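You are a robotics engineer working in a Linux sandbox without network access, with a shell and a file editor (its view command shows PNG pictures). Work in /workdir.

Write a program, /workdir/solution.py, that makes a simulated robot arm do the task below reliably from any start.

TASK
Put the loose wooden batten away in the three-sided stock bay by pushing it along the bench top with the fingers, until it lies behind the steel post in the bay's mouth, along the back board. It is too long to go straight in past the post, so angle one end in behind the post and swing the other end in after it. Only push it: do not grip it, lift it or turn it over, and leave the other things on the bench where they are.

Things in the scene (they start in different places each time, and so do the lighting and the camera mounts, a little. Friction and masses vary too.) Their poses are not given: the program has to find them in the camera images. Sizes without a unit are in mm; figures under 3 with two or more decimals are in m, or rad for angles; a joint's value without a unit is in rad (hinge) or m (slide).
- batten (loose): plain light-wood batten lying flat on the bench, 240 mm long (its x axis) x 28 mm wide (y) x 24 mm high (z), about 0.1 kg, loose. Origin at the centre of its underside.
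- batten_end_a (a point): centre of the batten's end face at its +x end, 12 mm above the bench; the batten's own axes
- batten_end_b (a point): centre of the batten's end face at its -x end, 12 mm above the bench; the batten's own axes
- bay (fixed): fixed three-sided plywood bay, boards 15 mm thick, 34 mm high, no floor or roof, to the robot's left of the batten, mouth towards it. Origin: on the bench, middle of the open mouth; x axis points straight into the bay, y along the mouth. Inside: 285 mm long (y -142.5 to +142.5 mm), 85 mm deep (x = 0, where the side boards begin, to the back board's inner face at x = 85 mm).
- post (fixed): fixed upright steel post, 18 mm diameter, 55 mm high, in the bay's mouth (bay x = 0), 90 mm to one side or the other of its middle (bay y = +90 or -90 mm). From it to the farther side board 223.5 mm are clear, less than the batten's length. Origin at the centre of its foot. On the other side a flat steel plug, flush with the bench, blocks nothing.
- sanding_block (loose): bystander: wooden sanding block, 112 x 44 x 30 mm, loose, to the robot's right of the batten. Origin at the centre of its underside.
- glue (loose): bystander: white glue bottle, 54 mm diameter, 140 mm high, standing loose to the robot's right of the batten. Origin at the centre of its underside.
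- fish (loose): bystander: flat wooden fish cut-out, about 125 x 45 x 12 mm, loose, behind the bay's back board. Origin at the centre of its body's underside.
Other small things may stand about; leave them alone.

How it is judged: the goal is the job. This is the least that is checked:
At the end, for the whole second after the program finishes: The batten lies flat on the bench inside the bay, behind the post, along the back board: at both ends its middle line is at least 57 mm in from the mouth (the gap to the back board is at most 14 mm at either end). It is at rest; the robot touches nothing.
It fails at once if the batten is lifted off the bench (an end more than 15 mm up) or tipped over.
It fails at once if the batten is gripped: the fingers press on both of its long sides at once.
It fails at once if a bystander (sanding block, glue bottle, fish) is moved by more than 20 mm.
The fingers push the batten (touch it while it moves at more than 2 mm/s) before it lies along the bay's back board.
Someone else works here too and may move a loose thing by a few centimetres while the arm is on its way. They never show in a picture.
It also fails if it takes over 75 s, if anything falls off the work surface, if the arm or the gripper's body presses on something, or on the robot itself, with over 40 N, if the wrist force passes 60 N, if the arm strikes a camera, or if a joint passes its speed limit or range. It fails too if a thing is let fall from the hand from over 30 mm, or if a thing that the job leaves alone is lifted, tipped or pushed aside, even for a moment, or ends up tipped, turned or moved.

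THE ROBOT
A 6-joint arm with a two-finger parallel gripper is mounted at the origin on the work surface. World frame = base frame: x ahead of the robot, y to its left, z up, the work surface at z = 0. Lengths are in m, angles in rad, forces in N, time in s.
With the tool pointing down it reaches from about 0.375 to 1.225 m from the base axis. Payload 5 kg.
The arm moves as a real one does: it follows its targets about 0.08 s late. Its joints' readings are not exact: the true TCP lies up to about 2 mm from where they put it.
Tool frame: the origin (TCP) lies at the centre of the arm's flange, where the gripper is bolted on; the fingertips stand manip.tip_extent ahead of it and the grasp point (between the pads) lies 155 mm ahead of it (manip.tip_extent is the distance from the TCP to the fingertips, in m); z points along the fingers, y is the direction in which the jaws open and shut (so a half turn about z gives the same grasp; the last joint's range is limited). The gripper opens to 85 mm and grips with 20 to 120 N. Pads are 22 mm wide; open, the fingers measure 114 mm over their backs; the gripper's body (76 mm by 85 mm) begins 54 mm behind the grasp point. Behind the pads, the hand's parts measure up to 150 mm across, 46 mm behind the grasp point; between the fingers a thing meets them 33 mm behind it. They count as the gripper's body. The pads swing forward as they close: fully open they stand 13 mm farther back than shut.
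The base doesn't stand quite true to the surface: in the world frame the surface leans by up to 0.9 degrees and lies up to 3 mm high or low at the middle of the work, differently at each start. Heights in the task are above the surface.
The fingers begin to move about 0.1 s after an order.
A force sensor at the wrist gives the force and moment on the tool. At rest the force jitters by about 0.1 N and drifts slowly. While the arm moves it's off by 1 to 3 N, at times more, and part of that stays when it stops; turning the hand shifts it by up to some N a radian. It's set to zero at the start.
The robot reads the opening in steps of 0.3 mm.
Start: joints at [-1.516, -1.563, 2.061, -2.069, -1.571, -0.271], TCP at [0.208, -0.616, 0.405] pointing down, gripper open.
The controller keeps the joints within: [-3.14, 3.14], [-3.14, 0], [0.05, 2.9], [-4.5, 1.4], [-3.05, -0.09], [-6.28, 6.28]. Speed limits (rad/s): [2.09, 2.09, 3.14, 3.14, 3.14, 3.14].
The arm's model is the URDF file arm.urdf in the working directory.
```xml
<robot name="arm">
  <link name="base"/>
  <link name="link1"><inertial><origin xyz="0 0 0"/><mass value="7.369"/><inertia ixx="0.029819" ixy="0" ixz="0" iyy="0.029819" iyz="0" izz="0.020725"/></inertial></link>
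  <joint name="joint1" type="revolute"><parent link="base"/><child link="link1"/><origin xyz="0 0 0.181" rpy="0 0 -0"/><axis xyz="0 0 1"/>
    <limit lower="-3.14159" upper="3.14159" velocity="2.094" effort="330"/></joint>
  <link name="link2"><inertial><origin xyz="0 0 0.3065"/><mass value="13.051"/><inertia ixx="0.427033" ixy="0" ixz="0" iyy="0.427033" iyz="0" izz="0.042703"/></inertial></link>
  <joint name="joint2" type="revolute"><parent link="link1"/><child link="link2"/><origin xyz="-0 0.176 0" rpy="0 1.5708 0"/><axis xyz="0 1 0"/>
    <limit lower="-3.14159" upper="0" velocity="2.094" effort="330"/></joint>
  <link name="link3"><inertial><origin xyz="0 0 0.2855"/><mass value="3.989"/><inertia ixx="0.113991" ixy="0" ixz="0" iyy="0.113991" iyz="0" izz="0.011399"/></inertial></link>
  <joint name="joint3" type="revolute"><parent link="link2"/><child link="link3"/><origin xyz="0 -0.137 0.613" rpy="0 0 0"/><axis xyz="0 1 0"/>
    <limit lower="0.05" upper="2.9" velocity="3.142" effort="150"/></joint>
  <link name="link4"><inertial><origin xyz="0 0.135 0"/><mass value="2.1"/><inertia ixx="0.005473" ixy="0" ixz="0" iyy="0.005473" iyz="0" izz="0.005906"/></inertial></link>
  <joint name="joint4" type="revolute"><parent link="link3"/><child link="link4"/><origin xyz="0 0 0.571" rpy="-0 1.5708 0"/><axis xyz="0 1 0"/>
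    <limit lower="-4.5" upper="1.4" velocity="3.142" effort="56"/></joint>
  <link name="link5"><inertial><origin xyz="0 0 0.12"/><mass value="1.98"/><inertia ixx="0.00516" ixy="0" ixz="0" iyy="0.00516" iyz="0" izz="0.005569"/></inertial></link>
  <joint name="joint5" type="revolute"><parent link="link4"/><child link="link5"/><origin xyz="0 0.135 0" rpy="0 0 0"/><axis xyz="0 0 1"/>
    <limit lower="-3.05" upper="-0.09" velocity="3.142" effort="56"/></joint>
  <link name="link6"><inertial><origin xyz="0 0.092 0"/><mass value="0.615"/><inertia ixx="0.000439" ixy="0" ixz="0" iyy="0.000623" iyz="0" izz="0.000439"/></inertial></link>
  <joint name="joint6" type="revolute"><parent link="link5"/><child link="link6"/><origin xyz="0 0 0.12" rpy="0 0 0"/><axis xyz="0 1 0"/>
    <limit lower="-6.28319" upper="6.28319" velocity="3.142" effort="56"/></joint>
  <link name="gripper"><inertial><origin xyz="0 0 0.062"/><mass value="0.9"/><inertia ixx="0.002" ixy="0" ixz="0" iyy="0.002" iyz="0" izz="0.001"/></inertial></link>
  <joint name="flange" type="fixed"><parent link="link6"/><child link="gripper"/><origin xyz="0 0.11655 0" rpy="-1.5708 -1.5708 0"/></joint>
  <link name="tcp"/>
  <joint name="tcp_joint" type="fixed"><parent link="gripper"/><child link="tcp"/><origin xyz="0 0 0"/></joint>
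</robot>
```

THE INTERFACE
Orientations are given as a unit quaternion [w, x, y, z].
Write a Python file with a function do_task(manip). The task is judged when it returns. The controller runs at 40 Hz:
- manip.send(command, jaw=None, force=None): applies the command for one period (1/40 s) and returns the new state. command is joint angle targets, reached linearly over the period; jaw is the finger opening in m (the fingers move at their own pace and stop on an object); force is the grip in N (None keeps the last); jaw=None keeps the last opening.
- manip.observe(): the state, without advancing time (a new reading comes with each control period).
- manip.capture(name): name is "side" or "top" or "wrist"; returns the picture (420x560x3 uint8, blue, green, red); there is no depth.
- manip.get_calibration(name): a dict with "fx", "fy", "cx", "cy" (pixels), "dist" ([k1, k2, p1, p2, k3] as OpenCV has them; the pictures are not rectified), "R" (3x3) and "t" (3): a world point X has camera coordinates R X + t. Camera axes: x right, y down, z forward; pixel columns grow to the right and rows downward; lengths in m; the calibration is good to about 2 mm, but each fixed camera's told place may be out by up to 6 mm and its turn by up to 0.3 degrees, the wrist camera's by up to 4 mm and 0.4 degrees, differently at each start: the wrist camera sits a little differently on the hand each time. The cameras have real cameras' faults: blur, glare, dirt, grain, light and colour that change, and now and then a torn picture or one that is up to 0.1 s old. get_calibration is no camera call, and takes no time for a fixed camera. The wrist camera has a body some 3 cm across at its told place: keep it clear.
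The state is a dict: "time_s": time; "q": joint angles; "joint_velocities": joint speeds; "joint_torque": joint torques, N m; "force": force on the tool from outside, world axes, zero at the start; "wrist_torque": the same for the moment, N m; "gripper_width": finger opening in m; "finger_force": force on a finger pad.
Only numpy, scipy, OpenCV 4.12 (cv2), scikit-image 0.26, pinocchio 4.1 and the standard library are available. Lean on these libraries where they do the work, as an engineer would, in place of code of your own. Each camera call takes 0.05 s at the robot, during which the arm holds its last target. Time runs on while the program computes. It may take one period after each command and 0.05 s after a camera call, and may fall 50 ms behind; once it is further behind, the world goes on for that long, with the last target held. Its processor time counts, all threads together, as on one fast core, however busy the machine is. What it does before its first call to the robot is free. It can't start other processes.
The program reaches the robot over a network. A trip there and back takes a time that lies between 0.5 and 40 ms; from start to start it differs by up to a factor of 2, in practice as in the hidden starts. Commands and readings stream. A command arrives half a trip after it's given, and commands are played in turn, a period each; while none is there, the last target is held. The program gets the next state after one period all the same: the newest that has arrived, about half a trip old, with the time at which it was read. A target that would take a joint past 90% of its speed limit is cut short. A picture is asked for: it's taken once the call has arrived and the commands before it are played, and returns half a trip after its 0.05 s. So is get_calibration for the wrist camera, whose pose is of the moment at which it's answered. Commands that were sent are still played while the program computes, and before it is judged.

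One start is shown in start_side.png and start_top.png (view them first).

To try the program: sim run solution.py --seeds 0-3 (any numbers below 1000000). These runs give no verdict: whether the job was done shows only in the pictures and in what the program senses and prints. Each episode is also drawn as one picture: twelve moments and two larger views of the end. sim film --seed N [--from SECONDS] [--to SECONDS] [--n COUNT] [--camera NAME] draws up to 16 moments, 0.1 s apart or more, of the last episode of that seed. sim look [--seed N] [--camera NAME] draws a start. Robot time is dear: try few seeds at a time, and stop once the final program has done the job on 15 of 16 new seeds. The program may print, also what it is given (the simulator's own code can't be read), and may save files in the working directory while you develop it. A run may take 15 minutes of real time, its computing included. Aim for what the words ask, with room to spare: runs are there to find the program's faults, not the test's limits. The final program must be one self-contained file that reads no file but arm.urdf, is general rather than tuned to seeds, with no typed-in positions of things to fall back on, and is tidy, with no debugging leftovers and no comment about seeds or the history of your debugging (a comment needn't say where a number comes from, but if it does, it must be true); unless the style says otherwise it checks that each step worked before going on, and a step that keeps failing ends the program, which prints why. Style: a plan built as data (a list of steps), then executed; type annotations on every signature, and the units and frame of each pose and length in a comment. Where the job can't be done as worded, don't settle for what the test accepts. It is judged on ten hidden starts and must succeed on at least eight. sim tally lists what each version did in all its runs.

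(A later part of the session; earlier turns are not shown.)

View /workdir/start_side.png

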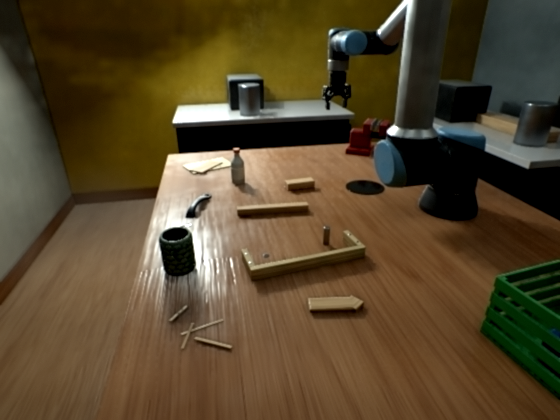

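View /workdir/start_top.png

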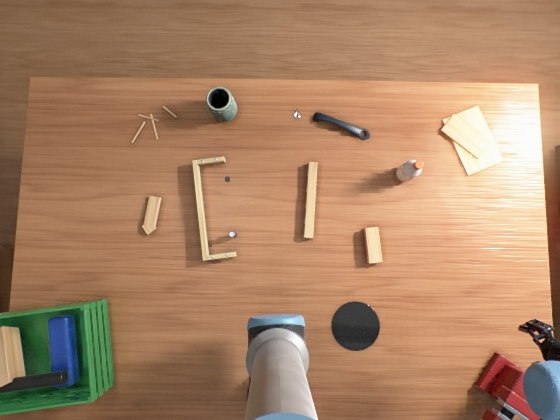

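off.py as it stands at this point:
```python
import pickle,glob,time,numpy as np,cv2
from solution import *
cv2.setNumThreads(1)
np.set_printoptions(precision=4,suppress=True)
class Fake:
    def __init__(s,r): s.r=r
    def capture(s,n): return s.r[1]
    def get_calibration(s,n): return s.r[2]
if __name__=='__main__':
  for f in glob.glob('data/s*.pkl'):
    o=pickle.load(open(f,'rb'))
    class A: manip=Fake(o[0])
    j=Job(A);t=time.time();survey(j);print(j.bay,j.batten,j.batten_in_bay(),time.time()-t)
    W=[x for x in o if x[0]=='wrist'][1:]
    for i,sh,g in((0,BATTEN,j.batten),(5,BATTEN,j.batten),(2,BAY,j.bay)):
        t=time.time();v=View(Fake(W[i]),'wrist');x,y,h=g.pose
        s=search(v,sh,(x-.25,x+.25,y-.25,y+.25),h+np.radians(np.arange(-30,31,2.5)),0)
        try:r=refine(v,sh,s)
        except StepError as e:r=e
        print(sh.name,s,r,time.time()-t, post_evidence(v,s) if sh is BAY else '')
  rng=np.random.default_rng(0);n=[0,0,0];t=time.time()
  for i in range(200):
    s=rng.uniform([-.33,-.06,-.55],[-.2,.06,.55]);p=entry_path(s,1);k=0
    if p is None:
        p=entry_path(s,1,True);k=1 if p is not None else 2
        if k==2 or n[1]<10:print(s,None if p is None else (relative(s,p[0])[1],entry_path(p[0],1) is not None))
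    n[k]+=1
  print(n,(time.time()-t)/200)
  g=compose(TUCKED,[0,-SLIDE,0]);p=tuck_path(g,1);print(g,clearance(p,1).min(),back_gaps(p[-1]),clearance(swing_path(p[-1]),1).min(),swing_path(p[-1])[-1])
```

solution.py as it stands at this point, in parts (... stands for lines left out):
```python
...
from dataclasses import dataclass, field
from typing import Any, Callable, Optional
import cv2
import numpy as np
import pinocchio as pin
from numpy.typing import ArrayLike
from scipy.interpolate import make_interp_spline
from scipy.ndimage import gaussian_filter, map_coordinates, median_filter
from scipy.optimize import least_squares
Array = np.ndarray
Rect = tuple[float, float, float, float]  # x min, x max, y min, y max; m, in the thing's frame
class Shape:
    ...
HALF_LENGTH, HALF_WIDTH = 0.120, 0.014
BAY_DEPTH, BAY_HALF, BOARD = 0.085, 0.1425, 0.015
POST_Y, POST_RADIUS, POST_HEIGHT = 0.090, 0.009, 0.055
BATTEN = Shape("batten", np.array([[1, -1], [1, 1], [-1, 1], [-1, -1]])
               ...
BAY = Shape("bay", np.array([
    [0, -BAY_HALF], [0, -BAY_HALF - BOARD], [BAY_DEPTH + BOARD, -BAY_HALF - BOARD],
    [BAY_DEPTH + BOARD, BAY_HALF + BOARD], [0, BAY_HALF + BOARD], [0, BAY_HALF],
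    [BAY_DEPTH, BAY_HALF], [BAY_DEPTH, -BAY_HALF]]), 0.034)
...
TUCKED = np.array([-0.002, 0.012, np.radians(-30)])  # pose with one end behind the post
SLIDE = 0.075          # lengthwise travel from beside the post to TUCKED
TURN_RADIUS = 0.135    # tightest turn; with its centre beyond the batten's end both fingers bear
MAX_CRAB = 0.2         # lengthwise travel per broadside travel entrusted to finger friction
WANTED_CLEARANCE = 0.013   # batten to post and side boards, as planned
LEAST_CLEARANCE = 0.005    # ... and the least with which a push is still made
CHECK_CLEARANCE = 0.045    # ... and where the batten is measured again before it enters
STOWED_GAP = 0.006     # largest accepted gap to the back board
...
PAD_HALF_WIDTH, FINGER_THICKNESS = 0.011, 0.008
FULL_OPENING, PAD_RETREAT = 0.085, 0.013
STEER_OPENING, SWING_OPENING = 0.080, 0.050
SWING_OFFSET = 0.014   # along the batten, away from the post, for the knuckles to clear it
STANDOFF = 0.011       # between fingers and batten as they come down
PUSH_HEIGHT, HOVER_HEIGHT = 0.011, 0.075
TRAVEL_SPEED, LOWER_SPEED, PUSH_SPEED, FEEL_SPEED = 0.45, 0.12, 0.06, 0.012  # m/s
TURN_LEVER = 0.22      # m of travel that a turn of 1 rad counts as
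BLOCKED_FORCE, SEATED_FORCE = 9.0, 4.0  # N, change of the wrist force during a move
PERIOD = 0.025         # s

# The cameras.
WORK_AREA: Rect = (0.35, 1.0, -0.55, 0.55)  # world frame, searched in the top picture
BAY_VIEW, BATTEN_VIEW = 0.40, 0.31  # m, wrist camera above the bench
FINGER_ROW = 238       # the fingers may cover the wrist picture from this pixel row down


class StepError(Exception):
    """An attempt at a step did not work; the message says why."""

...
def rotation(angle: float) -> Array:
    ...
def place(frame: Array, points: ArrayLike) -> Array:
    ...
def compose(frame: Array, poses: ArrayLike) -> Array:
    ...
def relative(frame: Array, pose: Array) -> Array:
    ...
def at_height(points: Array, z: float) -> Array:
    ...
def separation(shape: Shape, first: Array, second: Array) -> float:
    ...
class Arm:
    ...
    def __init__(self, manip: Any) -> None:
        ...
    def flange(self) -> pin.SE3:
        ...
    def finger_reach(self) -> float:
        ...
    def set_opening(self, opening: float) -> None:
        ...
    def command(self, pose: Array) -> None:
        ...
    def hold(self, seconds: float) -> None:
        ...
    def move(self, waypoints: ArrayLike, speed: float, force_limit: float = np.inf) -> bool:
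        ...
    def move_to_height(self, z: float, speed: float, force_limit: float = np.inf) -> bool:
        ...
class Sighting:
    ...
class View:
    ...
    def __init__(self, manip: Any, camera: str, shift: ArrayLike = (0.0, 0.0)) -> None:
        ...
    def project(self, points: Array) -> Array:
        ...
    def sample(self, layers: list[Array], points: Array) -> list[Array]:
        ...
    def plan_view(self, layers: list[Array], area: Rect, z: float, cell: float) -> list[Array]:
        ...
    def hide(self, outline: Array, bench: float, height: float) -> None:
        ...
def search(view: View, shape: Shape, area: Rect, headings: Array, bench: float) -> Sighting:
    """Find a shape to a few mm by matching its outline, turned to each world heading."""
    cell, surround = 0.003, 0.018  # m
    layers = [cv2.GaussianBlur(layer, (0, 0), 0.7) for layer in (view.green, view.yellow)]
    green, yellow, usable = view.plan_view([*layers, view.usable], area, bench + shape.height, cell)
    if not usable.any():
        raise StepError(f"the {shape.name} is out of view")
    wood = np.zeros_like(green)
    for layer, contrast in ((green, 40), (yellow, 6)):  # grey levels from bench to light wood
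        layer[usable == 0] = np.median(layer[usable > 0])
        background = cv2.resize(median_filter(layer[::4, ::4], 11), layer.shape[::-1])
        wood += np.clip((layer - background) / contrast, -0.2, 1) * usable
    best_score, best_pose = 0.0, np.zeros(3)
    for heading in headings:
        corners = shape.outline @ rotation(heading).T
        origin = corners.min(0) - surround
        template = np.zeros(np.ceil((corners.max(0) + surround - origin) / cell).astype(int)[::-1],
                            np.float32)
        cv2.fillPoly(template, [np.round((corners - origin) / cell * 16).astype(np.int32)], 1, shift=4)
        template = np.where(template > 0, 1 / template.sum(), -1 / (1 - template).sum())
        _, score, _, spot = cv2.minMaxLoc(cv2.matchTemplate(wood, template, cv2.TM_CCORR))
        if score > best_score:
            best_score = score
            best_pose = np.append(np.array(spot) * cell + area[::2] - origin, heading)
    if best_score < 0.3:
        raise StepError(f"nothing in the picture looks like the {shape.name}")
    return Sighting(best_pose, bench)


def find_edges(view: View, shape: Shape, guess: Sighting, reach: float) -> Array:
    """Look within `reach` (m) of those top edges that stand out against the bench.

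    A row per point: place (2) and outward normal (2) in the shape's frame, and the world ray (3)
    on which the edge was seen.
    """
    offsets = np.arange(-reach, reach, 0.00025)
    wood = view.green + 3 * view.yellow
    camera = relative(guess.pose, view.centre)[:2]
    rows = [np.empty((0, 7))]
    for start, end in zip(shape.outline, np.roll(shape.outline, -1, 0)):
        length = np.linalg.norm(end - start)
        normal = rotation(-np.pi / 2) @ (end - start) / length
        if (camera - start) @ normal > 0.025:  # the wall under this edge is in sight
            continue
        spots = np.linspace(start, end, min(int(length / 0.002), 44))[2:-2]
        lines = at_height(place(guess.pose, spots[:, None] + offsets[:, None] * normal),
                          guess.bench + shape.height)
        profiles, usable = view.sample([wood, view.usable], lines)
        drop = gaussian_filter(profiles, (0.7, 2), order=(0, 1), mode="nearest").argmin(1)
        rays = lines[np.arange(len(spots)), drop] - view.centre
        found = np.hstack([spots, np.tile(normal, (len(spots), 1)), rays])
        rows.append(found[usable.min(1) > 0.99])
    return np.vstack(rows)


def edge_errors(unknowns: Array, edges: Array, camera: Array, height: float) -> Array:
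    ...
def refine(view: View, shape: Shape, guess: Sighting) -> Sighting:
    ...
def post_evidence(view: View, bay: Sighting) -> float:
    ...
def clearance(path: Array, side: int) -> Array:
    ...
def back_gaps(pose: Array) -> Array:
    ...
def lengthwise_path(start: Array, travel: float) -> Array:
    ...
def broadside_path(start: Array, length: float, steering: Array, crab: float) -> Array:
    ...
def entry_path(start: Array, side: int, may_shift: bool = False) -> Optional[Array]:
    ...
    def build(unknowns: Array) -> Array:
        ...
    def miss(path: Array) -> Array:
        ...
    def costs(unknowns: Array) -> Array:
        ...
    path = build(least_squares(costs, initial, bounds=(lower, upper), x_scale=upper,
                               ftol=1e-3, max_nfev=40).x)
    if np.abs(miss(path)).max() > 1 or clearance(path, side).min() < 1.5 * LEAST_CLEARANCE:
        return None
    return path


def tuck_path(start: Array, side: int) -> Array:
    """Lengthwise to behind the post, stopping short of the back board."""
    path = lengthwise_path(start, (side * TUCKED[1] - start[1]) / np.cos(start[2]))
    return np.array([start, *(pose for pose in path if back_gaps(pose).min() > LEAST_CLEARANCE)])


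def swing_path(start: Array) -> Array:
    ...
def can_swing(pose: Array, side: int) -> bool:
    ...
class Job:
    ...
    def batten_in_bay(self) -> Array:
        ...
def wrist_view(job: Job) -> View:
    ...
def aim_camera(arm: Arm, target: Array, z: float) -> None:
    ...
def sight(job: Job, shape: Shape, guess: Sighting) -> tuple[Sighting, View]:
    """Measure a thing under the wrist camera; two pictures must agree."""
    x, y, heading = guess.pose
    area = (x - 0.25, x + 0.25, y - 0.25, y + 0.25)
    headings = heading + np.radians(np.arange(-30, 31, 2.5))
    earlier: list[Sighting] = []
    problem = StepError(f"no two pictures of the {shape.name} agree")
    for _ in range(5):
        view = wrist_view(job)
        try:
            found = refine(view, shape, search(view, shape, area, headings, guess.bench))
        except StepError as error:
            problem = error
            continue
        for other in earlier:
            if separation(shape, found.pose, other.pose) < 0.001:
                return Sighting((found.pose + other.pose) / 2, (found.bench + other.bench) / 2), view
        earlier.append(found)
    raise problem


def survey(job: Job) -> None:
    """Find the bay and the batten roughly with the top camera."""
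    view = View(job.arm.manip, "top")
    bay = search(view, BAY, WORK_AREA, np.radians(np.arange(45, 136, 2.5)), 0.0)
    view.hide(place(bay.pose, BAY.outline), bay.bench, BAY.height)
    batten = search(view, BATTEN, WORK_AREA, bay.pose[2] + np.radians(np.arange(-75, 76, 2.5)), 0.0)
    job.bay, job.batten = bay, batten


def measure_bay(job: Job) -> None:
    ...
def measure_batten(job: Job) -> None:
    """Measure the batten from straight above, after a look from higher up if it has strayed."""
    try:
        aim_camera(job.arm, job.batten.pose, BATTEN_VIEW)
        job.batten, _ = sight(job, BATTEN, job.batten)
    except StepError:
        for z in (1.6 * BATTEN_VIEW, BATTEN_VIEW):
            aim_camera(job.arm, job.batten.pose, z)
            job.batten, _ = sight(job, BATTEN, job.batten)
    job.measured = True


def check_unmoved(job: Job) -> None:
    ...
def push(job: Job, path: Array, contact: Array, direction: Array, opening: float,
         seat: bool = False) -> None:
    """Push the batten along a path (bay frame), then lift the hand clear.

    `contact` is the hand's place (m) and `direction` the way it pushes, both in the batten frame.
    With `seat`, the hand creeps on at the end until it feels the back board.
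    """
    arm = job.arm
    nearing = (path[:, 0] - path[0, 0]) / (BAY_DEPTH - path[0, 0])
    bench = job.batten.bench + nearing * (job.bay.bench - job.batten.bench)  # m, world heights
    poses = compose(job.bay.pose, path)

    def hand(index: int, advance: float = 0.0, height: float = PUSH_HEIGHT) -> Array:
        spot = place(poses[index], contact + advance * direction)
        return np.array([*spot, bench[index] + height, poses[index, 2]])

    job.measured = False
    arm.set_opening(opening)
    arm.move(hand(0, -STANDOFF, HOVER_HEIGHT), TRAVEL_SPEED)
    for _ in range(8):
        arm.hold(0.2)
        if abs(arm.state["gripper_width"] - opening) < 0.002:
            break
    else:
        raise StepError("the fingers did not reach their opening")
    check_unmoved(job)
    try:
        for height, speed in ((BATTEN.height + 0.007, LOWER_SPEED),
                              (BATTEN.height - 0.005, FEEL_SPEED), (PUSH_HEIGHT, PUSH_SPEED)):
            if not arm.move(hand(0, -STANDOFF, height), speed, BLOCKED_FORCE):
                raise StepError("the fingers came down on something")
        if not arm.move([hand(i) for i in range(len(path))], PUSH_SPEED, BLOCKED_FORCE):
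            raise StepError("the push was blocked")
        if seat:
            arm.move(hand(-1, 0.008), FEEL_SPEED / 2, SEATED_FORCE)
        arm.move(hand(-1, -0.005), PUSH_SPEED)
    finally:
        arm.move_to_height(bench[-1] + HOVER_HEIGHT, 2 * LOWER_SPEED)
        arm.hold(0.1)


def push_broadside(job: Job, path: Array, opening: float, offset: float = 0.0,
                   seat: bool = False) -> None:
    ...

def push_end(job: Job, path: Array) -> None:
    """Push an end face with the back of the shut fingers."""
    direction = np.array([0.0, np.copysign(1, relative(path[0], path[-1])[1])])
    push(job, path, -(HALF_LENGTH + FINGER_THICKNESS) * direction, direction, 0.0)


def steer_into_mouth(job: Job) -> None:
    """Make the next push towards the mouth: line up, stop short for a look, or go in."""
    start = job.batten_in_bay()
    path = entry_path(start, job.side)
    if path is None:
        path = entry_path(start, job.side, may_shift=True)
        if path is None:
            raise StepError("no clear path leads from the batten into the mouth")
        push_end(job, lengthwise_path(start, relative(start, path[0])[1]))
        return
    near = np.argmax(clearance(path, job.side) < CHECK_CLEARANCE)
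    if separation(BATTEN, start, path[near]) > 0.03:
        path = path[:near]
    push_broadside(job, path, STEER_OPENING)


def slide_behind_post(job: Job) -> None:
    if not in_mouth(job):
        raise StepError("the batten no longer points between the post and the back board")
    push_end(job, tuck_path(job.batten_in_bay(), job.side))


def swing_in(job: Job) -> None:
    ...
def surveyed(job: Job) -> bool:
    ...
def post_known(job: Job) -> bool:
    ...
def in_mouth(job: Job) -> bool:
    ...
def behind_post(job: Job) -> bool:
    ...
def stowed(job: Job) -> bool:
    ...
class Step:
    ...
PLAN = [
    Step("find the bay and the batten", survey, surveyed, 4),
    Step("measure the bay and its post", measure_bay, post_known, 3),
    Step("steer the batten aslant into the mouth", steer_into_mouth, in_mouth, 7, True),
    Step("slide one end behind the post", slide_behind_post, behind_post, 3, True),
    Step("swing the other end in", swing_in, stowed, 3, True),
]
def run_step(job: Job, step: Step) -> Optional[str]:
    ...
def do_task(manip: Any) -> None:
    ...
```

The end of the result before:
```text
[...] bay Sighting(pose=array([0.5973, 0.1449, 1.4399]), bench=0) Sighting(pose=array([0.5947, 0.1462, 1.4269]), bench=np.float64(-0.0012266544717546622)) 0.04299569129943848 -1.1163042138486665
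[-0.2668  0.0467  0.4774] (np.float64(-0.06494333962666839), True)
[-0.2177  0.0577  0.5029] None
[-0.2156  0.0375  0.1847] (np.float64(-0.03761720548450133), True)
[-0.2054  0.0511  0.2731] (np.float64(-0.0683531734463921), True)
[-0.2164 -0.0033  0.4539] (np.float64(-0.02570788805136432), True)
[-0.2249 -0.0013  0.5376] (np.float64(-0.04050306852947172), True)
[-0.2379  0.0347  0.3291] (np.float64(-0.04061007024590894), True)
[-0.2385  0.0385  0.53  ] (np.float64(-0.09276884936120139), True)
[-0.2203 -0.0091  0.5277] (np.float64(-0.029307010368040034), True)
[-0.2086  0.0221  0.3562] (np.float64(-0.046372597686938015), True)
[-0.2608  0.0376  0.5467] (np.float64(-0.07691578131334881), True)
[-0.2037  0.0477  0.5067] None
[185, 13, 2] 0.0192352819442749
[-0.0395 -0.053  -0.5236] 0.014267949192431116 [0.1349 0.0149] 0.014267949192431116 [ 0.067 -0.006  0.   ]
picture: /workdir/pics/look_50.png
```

```bash
cd /workdir; python3 - <<'E'
s=open('solution.py').read()
a=s.index('def steer_into_mouth');b=s.index('def slide_behind_post')
s=s[:a]+'''def steer_into_mouth(job: Job) -> None:
    """Make the next push into the mouth, first lining the batten up if no path leads there."""
    start = job.batten_in_bay()
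    if (path := entry_path(start, job.side)) is not None:
        near = np.argmax(clearance(path, job.side) < CHECK_CLEARANCE)
        stop_short = separation(BATTEN, start, path[near]) > 0.03
        push_broadside(job, path[:near] if stop_short else path, STEER_OPENING)
    elif (path := entry_path(start, job.side, may_shift=True)) is not None:
        push_end(job, lengthwise_path(start, relative(start, path[0])[1]))
    elif (path := squaring_path(start, job.side)) is not None:
        push_broadside(job, path, STEER_OPENING)
    else:
        raise StepError("no clear path leads from the batten into the mouth")


'''+s[b:]
s=s.replace('''def tuck_path(''','''def squaring_path(start: Array, side: int) -> Optional[Array]:
    """The tightest turn to parallel with the mouth, or None if it is needless or has no room."""
    path = broadside_path(start, abs(start[2]) * TURN_RADIUS, np.full(3, -np.sign(start[2])), 0)
    useful = abs(start[2]) > 0.1 and clearance(path, side).min() > WANTED_CLEARANCE
    return path if useful else None


def tuck_path(''')
open('solution.py','w').write(s)
E
cat > off2.py <<'E'
from off import *
o=pickle.load(open('data/s19621.pkl','rb'));T=[];rel=[]
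for i in list(range(1,9))+list(range(11,51)):
    im=cv2.imread(f'pics/look_{i}.png')
    class A: manip=Fake(('top',im,o[0][2]))
    j=Job(A);v=View(A.manip,'top')
    try: survey(j)
    except StepError as e: print(i,e);T.append(im[80:290,150:430]);continue
    # mug opening
    g=cv2.GaussianBlur(im[70:140,190:260,2],(0,0),4);_,_,p,_=cv2.minMaxLoc(g);p=np.array([p[0]+190,p[1]+70.]);n=cv2.undistortPoints(p[None,None],v.matrix,v.distortion).ravel();d=v.turn.T@[*n,1];P=v.centre+d*(0.1-v.centre[2])/d[2]
    rel.append([*j.batten_in_bay(),*relative(j.bay.pose,P)[:2],*j.bay.pose])
    for sh,s in((BAY,j.bay),(BATTEN,j.batten)):
        cv2.polylines(im,[np.round(v.project(at_height(place(s.pose,sh.outline),sh.height))).astype('i4')],True,(255,0,0),1)
    T.append(im[80:290,150:430])
rel=np.array(rel);print(rel.min(0),rel.max(0));print(rel[np.argsort(rel[:,3])][:12,3:5])
cv2.imwrite('m.png',np.vstack([np.hstack(T[i*6:i*6+6]) for i in range(8)]))
E
python3 off2.py
```

View /workdir/m.png

```text
[-0.2838 -0.3657 -1.309  -0.0239 -0.3293  0.5417  0.101   1.3963] [ 0.2142  0.0514  0.48    0.1058 -0.2742  0.6101  0.1739  1.7453]
[[-0.0239 -0.3048]
 [-0.0028 -0.3239]
 [ 0.0001 -0.3225]
 [ 0.0053 -0.2995]
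 [ 0.0114 -0.3293]
 [ 0.0163 -0.3075]
 [ 0.0188 -0.3149]
 [ 0.0198 -0.3071]
 [ 0.0209 -0.3286]
 [ 0.0249 -0.3096]
 [ 0.033  -0.3205]
 [ 0.0363 -0.3139]]
```

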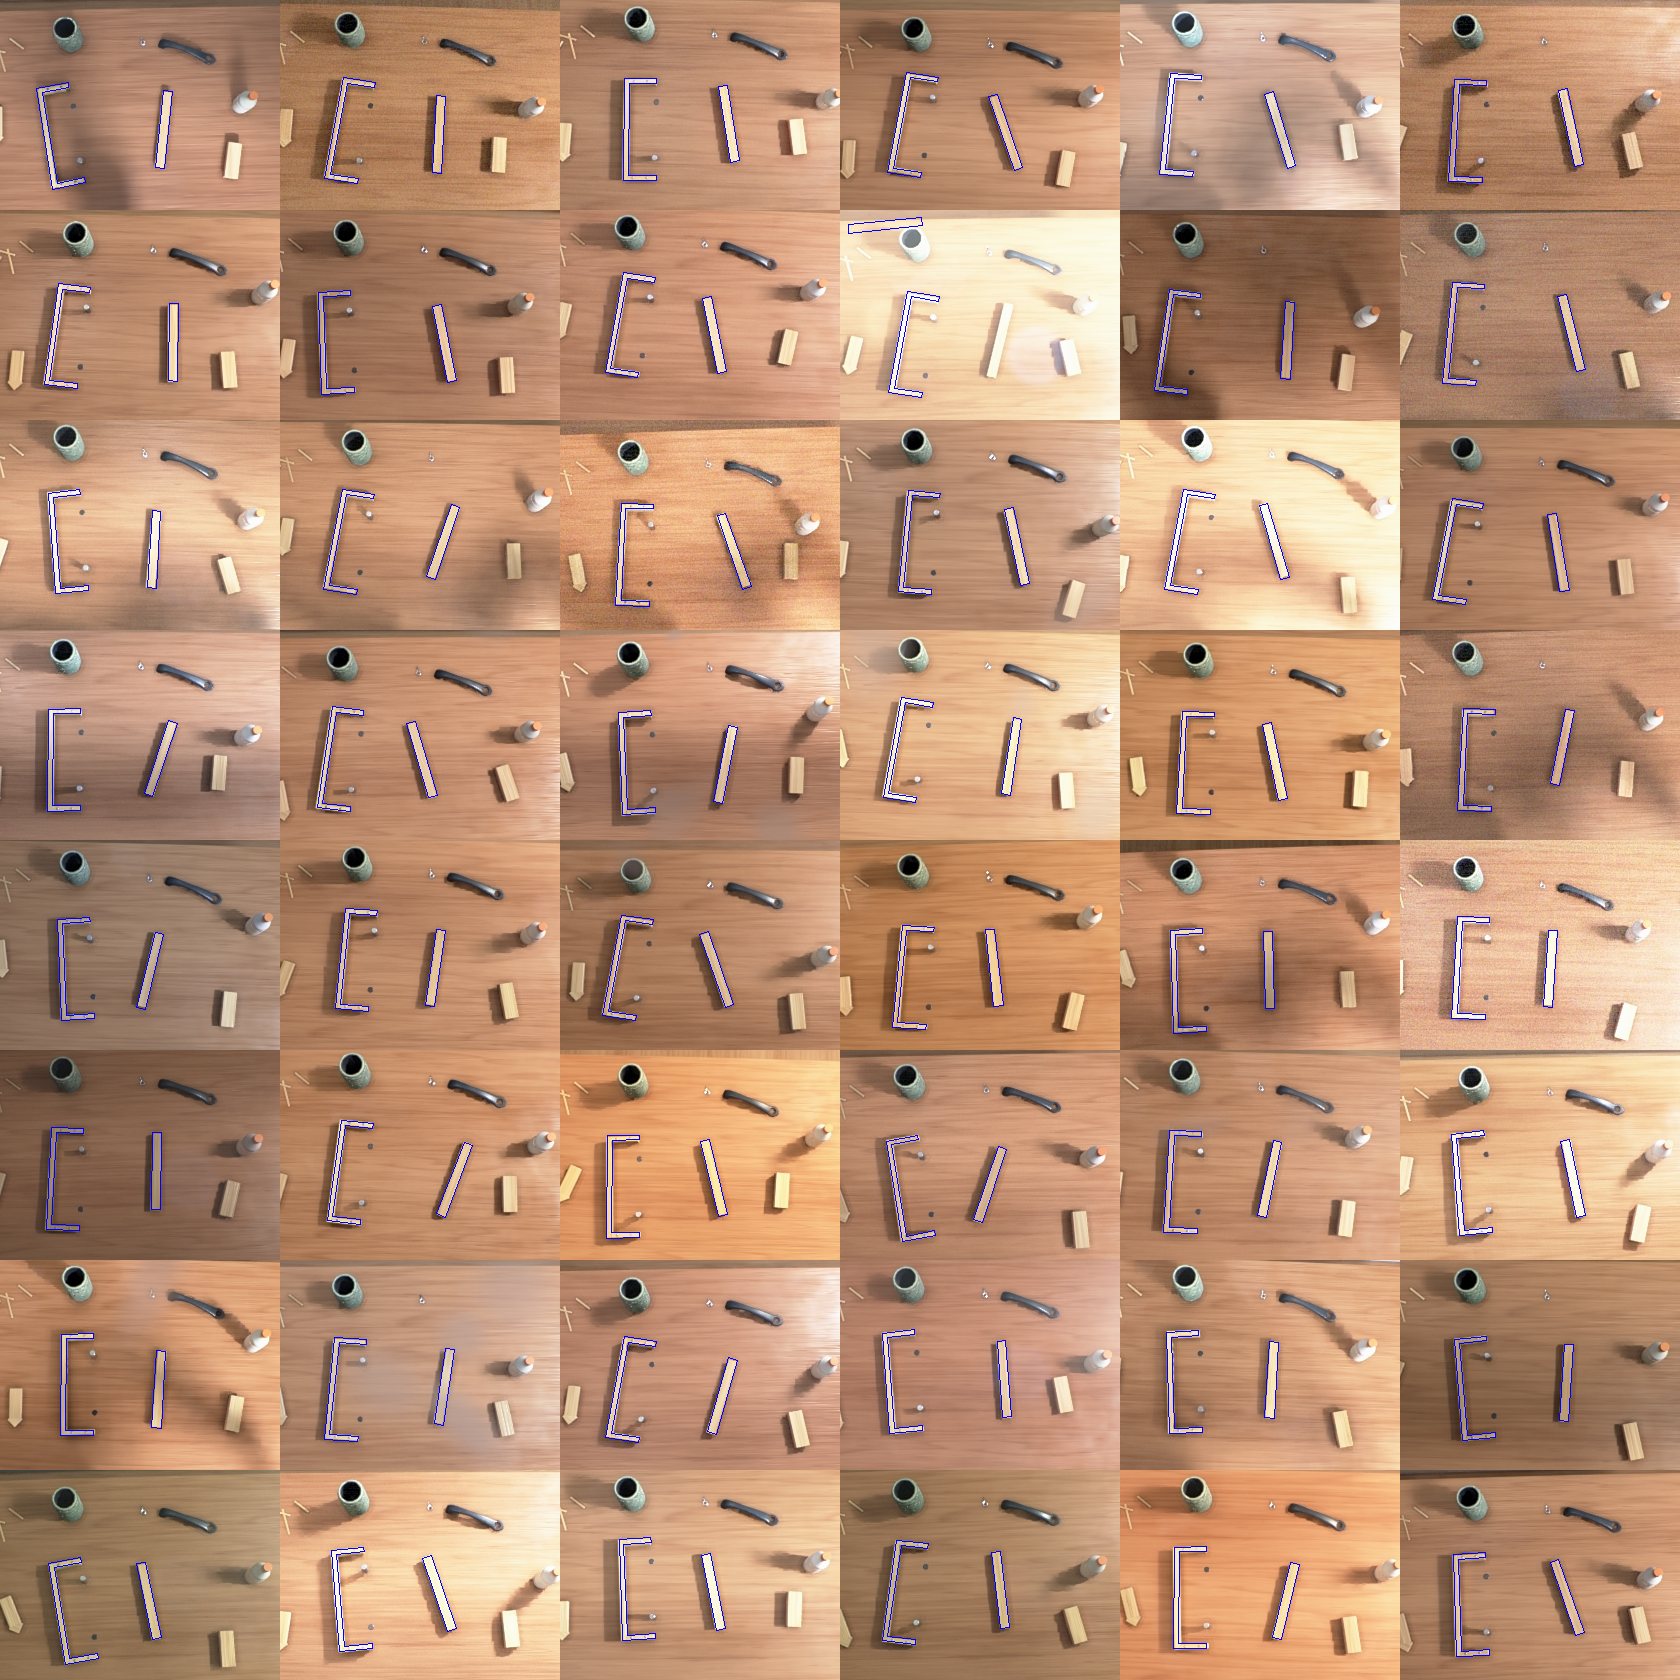

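```bash
cd /workdir; python3 - <<'E'
s=open('solution.py').read()
s=s.replace('''    batten = search(view, BATTEN, WORK_AREA, bay.pose[2] + np.radians(np.arange(-75, 76, 2.5)), 0.0)
''','''    x, y, heading = bay.pose
    before_mouth = (x - 0.3, x + 0.3, WORK_AREA[2], y + 0.05)
    batten = search(view, BATTEN, before_mouth, heading + np.radians(np.arange(-60, 61, 2.5)), 0.0)
''').replace("best_score < 0.3","best_score < 0.15")
open('solution.py','w').write(s)
E
python3 off2.py | head -2
cat > hook.py <<'E'

import pickle
np.set_printoptions(precision=1,suppress=True)
LOG=[];TOUCH=%TOUCH%
U=np.array([1000,1000,57.3])
_mb,_push,_do,_sight,_refine,_move=measure_batten,push,do_task,sight,refine,Arm.move
J=[]
def measure_batten(job):
    _mb(job);J[:]=[job];print('  t',round(job.arm.state['time_s'],1),'batten',job.batten_in_bay()*U,'z %.1f'%(job.batten.bench*1e3))
def push(job,path,c,d,o,seat=False):
    print('  push',d,'to',path[-1]*U,'clr %.1f'%(clearance(path,job.side).min()*1e3));F.clear()
    try:_push(job,path,c,d,o,seat)
    finally:print('     forces',np.array(F))
F=[];G=[]
_cmd=Arm.command
def cmd(s,p):_cmd(s,p);G.append(s.state['force'])
Arm.command=cmd
def mv(s,w,sp,fl=np.inf):
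    G[:]=[s.state['force']];r=_move(s,w,sp,fl)
    if fl<99:F.append(np.linalg.norm(np.array(G)-G[0],axis=1).max())
    return r
Arm.move=mv
def refine(v,sh,g):
    try:r=_refine(v,sh,g)
    except StepError as e:
        print('   refine:',e);LOG.append((v.__dict__|{'image':v.image.astype('u1'),'green':0,'yellow':0},sh.name,g.pose,g.bench,None));raise
    LOG.append((v.__dict__|{'image':v.image.astype('u1'),'green':0,'yellow':0},sh.name,g.pose,g.bench,(r.pose,r.bench)));return r
def do_task(m):
    _do(m)
    n=int(LOG[0][0]['image'].sum())%100000;pickle.dump(LOG,open('data/r%d.pkl'%n,'wb'));print('log',n)
    if not J:return
    j=J[0];a=j.arm;print('side',j.side,'camerr',j.camera_error*1e3,'bay z %.1f'%(j.bay.bench*1e3))
    if TOUCH:
        a.set_opening(0.08);p=place(j.bay.pose,[-.04,0]);a.move([*p,.08,a.pose[3]],.3);a.hold(.3);a.move_to_height(j.bay.bench+.009,.1);a.hold(.3)
        f0=a.state['force'][2];tr=[]
        for i in range(150):
            a.command(a.pose-[0,0,.00015,0]);pin.framesForwardKinematics(a.model,a.data,a.state['q'])
            tr.append(((a.data.oMf[a.tcp].translation[2]-a.finger_reach()-j.bay.bench)*1e3,a.state['force'][2]-f0))
            if tr[-1][1]>10:break
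        print('touch',np.array(tr[-7:]).T);a.move_to_height(.1,.1)
E
dev(){ (cat solution.py; sed "s/%TOUCH%/$2/" hook.py) > dev.py; sim run dev.py --seeds $1; }; declare -f dev > dev.sh; dev 4-5 1
```

```text
[-0.2838 -0.0484 -0.5236 -0.0239 -0.3293  0.5417  0.101   1.3963] [-0.1776  0.0538  0.48    0.1058 -0.2742  0.6101  0.1739  1.7453]
[[-0.0239 -0.3048]
seed 4: stopped at 41.57 s: the program stopped with an error, or used up its computing time (41.57 s, 0.07 s of it while the program computed)
  peaks (forces smoothed over 0.04 s; joint_speed as a share of its limit): {'wrist_N': 2.37, 'joint_speed': 0.68}
  printed:
    Traceback (most recent call last):
      File "/workdir/dev.py", line 714, in do_task
        n=int(LOG[0][0]['image'].sum())%100000;pickle.dump(LOG,open('data/r%d.pkl'%n,'wb'));print('log',n)
                                               ~~~~~~~~~~~^^^^^^^^^^^^^^^^^^^^^^^^^^^^^^^^^
    OSError: [Errno 27] File too large
     0.0 s  done: find the bay and the batten
     5.8 s  done: measure the bay and its post
      t 7.6 batten [-241.3  -20.7   27.6] z -2.3
      push [1. 0.] to [-115.4   22.9   22.7] clr 47.8
         forces [1.6 1.4 1.5 2. ]
       refine: too little of the batten is in view
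       refine: the edges in the picture do not fit the batten
       refine: too little of the batten is in view
       refine: too little of the batten is in view
       refine: too little of the batten is in view
       refine: too little of the batten is in view
       refine: too little of the batten is in view
       refine: too little of the batten is in view
    steer the batten aslant into the mouth: too little of the batten is in view
       refine: the edges in the picture do not fit the batten
       refine: too little of the batten is in view
       refine: the edges in the picture do not fit the batten
       refine: the edges in the picture do not fit the batten
       refine: too little of the batten is in view
       refine: too little of the batten is in view
       refine: too little of the batten is in view
       refine: too little of the batten is in view
       refine: too little of the batten is in view
    steer the batten aslant into the mouth: too little of the batten is in view
       refine: the edges in the picture do not fit the batten
       refine: the edges in the picture do not fit the batten
       refine: too little of the batten is in view
       refine: too little of the batten is in view
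       refine: too little of the batten is in view
       refine: too little of the batten is in view
       refine: too little of the batten is in view
       refine: too little of the batten is in view
    steer the batten aslant into the mouth: too little of the batten is in view
       refine: too little of the batten is in view
       refine: the edges in the picture do not fit the batten
       refine: the edges in the picture do not fit the batten
       refine: too little of the batten is in view
       refine: too little of the batten is in view
       refine: too little of the batten is in view
       refine: too little of the batten is in view
       refine: too little of the batten is in view
    steer the batten aslant into the mouth: too little of the batten is in view
       refine: too little of the batten is in view
       refine: the edges in the picture do not fit the batten
       refine: the edges in the picture do not fit the batten
       refine: too little of the batten is in view
       refine: too little of the batten is in view
       refine: too little of the batten is in view
       refine: too little of the batten is in view
       refine: too little of the batten is in view
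       refine: too little of the batten is in view
    steer the batten aslant into the mouth: too little of the batten is in view
       refine: the edges in the picture do not fit the batten
       refine: the edges in the picture do not fit the batten
       refine: too little of the batten is in view
       refine: too little of the batten is in view
       refine: too little of the batten is in view
       refine: too little of the batten is in view
       refine: too little of the batten is in view
       refine: too little of the batten is in view
    steer the batten aslant into the mouth: too little of the batten is in view
       refine: the edges in the picture do not fit the batten
       refine: too little of the batten is in view
       refine: the edges in the picture do not fit the batten
       refine: too little of the batten is in view
       refine: too little of the batten is in view
       refine: too little of the batten is in view
       refine: too little of the batten is in view
       refine: too little of the batten is in view
       refine: too little of the batten is in view
       refine: too little of the batten is in view
    steer the batten aslant into the mouth: too little of the batten is in view
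    Stopped: could not steer the batten aslant into the mouth: too little of the batten is in view.
seed 5: stopped at 43.20 s: the program stopped with an error, or used up its computing time (43.2 s, 0.23 s of it while the program computed)
  peaks (forces smoothed over 0.04 s; joint_speed as a share of its limit): {'wrist_N': 2.4, 'joint_speed': 0.68}
  printed:
    Traceback (most recent call last):
      File "/workdir/dev.py", line 714, in do_task
        n=int(LOG[0][0]['image'].sum())%100000;pickle.dump(LOG,open('data/r%d.pkl'%n,'wb'));print('log',n)
                                               ~~~~~~~~~~~^^^^^^^^^^^^^^^^^^^^^^^^^^^^^^^^^
    OSError: [Errno 27] File too large
     0.0 s  done: find the bay and the batten
     5.9 s  done: measure the bay and its post
      t 7.7 batten [-256.7   -2.8   20.1] z -5.7
      push [1. 0.] to [-112.4  -12.9  -20. ] clr 49.4
         forces [1.6 1.5 1.  2.5]
       refine: too little of the batten is in view
       refine: too little of the batten is in view
       refine: too little of the batten is in view
       refine: too little of the batten is in view
       refine: too little of the batten is in view
       refine: too little of the batten is in view
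       refine: too little of the batten is in view
       refine: too little of the batten is in view
       refine: too little of the batten is in view
       refine: too little of the batten is in view
    steer the batten aslant into the mouth: too little of the batten is in view
       refine: too little of the batten is in view
       refine: too little of the batten is in view
       refine: too little of the batten is in view
       refine: too little of the batten is in view
       refine: too little of the batten is in view
       refine: too little of the batten is in view
       refine: too little of the batten is in view
       refine: too little of the batten is in view
       refine: too little of the batten is in view
       refine: too little of the batten is in view
    steer the batten aslant into the mouth: too little of the batten is in view
       refine: too little of the batten is in view
       refine: too little of the batten is in view
       refine: too little of the batten is in view
       refine: too little of the batten is in view
       refine: too little of the batten is in view
       refine: too little of the batten is in view
       refine: too little of the batten is in view
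       refine: too little of the batten is in view
       refine: too little of the batten is in view
       refine: too little of the batten is in view
    steer the batten aslant into the mouth: too little of the batten is in view
       refine: too little of the batten is in view
       refine: too little of the batten is in view
       refine: too little of the batten is in view
       refine: too little of the batten is in view
       refine: too little of the batten is in view
       refine: too little of the batten is in view
       refine: too little of the batten is in view
       refine: too little of the batten is in view
       refine: too little of the batten is in view
       refine: too little of the batten is in view
    steer the batten aslant into the mouth: too little of the batten is in view
       refine: too little of the batten is in view
       refine: too little of the batten is in view
       refine: too little of the batten is in view
       refine: too little of the batten is in view
       refine: too little of the batten is in view
       refine: too little of the batten is in view
       refine: too little of the batten is in view
       refine: too little of the batten is in view
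       refine: too little of the batten is in view
       refine: too little of the batten is in view
    steer the batten aslant into the mouth: too little of the batten is in view
       refine: too little of the batten is in view
       refine: too little of the batten is in view
       refine: too little of the batten is in view
       refine: too little of the batten is in view
       refine: too little of the batten is in view
       refine: too little of the batten is in view
       refine: too little of the batten is in view
       refine: too little of the batten is in view
       refine: too little of the batten is in view
       refine: too little of the batten is in view
    steer the batten aslant into the mouth: too little of the batten is in view
       refine: too little of the batten is in view
       refine: too little of the batten is in view
       refine: too little of the batten is in view
       refine: too little of the batten is in view
       refine: too little of the batten is in view
       refine: too little of the batten is in view
       refine: too little of the batten is in view
       refine: too little of the batten is in view
       refine: too little of the batten is in view
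       refine: too little of the batten is in view
    steer the batten aslant into the mouth: too little of the batten is in view
    Stopped: could not steer the batten aslant into the mouth: too little of the batten is in view.
seed 4 drawn, picture: /workdir/pics/film_4_4.png
seed 5 drawn, picture: /workdir/pics/film_4_5.png
2 run
```

```bash
cd /workdir; rm data/r*.pkl; python3 - <<'E'
s=open('solution.py').read()
s=s.replace('''    finally:
        arm.move_to''','''    finally:
        reached = np.argmin([np.linalg.norm((hand(i) - arm.pose)[:2]) for i in range(len(path))])
        job.batten = Sighting(poses[reached], bench[reached])  # where to look for it next
        arm.move_to''')
s=s.replace('''        for z in (1.6 * BATTEN_VIEW, BATTEN_VIEW):
            aim_camera(job.arm, job.batten.pose, z)
            job.batten, _ = sight(job, BATTEN, job.batten)
''','''        aim_camera(job.arm, compose(job.batten.pose, [0.03, 0, 0]), WIDE_VIEW)
        guess = search_near(wrist_view(job), BATTEN, job.batten)
        aim_camera(job.arm, guess.pose, BATTEN_VIEW)
        job.batten, _ = sight(job, BATTEN, guess)
''')
s=s.replace("BAY_VIEW, BATTEN_VIEW = 0.40, 0.31 ","BATTEN_VIEW, BAY_VIEW, WIDE_VIEW = 0.31, 0.40, 0.52 ")
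s=s.replace('''    x, y, heading = guess.pose
    area = (x - 0.25, x + 0.25, y - 0.25, y + 0.25)
    headings = heading + np.radians(np.arange(-30, 31, 2.5))
''','').replace("search(view, shape, area, headings, guess.bench))","search_near(view, shape, guess))")
s=s.replace('''def find_edges(''','''def search_near(view: View, shape: Shape, guess: Sighting) -> Sighting:
    x, y, heading = guess.pose
    return search(view, shape, (x - 0.25, x + 0.25, y - 0.25, y + 0.25),
                  heading + np.radians(np.arange(-30, 31, 2.5)), guess.bench)


def find_edges(''')
open('solution.py','w').write(s)
h=open('hook.py').read()
h=h.replace("pickle.dump(LOG,open('data/r%d.pkl'%n,'wb'))","[pickle.dump(l,open('data/r%d_%02d.pkl'%(n,i),'wb')) for i,l in enumerate(LOG[:24])]")
open('hook.py','w').write(h)
E
. dev.sh; dev 4-5 1 | uniq -c | cut -c6-
```

```text
 1 seed 4: ran (47.12 s, 0.07 s of it while the program computed)
 1   peaks (forces smoothed over 0.04 s; joint_speed as a share of its limit): {'wrist_N': 29.68, 'joint_speed': 0.68}
 1   printed:
 1      0.0 s  done: find the bay and the batten
 1      5.8 s  done: measure the bay and its post
 1       t 7.6 batten [-241.3  -20.7   27.6] z -2.3
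 1       push [1. 0.] to [-115.4   22.9   22.7] clr 47.8
 1          forces [1.6 1.4 1.5 2. ]
 1       t 16.1 batten [-116.2   22.6   22.8] z -2.5
 1       push [1. 0.] to [-39.5  53.   30. ] clr 16.7
 1          forces [1.9 2.1 1.  1.9]
 1       t 23.7 batten [-40.3  52.7  30.1] z -2.4
 1     23.7 s  done: steer the batten aslant into the mouth
 1       push [ 0. -1.] to [ -2.8 -12.   30.1] clr 13.7
 1          forces [2.3 1.2 1.3 2.4]
 1       t 31.4 batten [  0.4 -16.8  30.4] z -3.0
 1     31.4 s  done: slide one end behind the post
 1       push [1. 0.] to [67.   0.8  0. ] clr 14.4
 1          forces [2.  1.9 1.4 2.  9.9]
 1       t 41.1 batten [71.5  0.3  0. ] z -2.8
 1     41.1 s  done: swing the other end in
 1     The batten is put away, its ends -0.6 and -0.5 mm from the back board.
 1     log 87848
 1     side -1 camerr [-0.4  0.1] bay z -1.8
 1     touch [[ 5.8  5.6  5.5  5.3  5.2  5.   4.9]
 1      [-0.  -0.1 -0.  -0.1  0.2  2.5 11.4]]
 1 seed 5: ran (49.45 s, 0.07 s of it while the program computed)
 1   peaks (forces smoothed over 0.04 s; joint_speed as a share of its limit): {'wrist_N': 35.36, 'joint_speed': 0.68}
 1   printed:
 1      0.0 s  done: find the bay and the batten
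 1      5.8 s  done: measure the bay and its post
 1       t 7.6 batten [-256.7   -2.9   20.1] z -5.8
 1       push [1. 0.] to [-112.4  -12.9  -20. ] clr 49.5
 1          forces [1.9 1.2 1.3 2.7]
 1       t 17.4 batten [-113.2  -13.3  -20.2] z -3.8
 1       push [1. 0.] to [-39.5 -52.9 -30. ] clr 13.2
 1          forces [1.6 1.  1.6 2.5]
 1       t 25.1 batten [-39.8 -52.8 -30.2] z -2.9
 1     25.1 s  done: steer the batten aslant into the mouth
 1       push [0. 1.] to [ -2.1  12.  -30.2] clr 14.4
 1          forces [1.9 2.4 1.4 2.1]
 1       t 32.9 batten [  1.2  16.2 -30.4] z -2.1
 1     32.9 s  done: slide one end behind the post
 1       push [1. 0.] to [67.  -1.2  0. ] clr 15.4
 1          forces [ 1.9  1.9  1.1  2.  10.3]
 1        refine: too little of the batten is in view
 1       t 42.7 batten [71.3 -1.4 -0. ] z -1.1
 1     42.7 s  done: swing the other end in
 1     The batten is put away, its ends -0.3 and -0.4 mm from the back board.
 1     log 70083
 1     side 1 camerr [-3.   2.1] bay z -0.7
 1     touch [[ 2.3  2.2  2.   1.9  1.7  1.6  1.5]
 1      [-0.1  0.  -0.   0.3  0.6  5.9 14.2]]
 1 seed 4 drawn, picture: /workdir/pics/film_6_4.png
 1 seed 5 drawn, picture: /workdir/pics/film_6_5.png
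 1 2 run
```

View /workdir/pics/film_6_5.png

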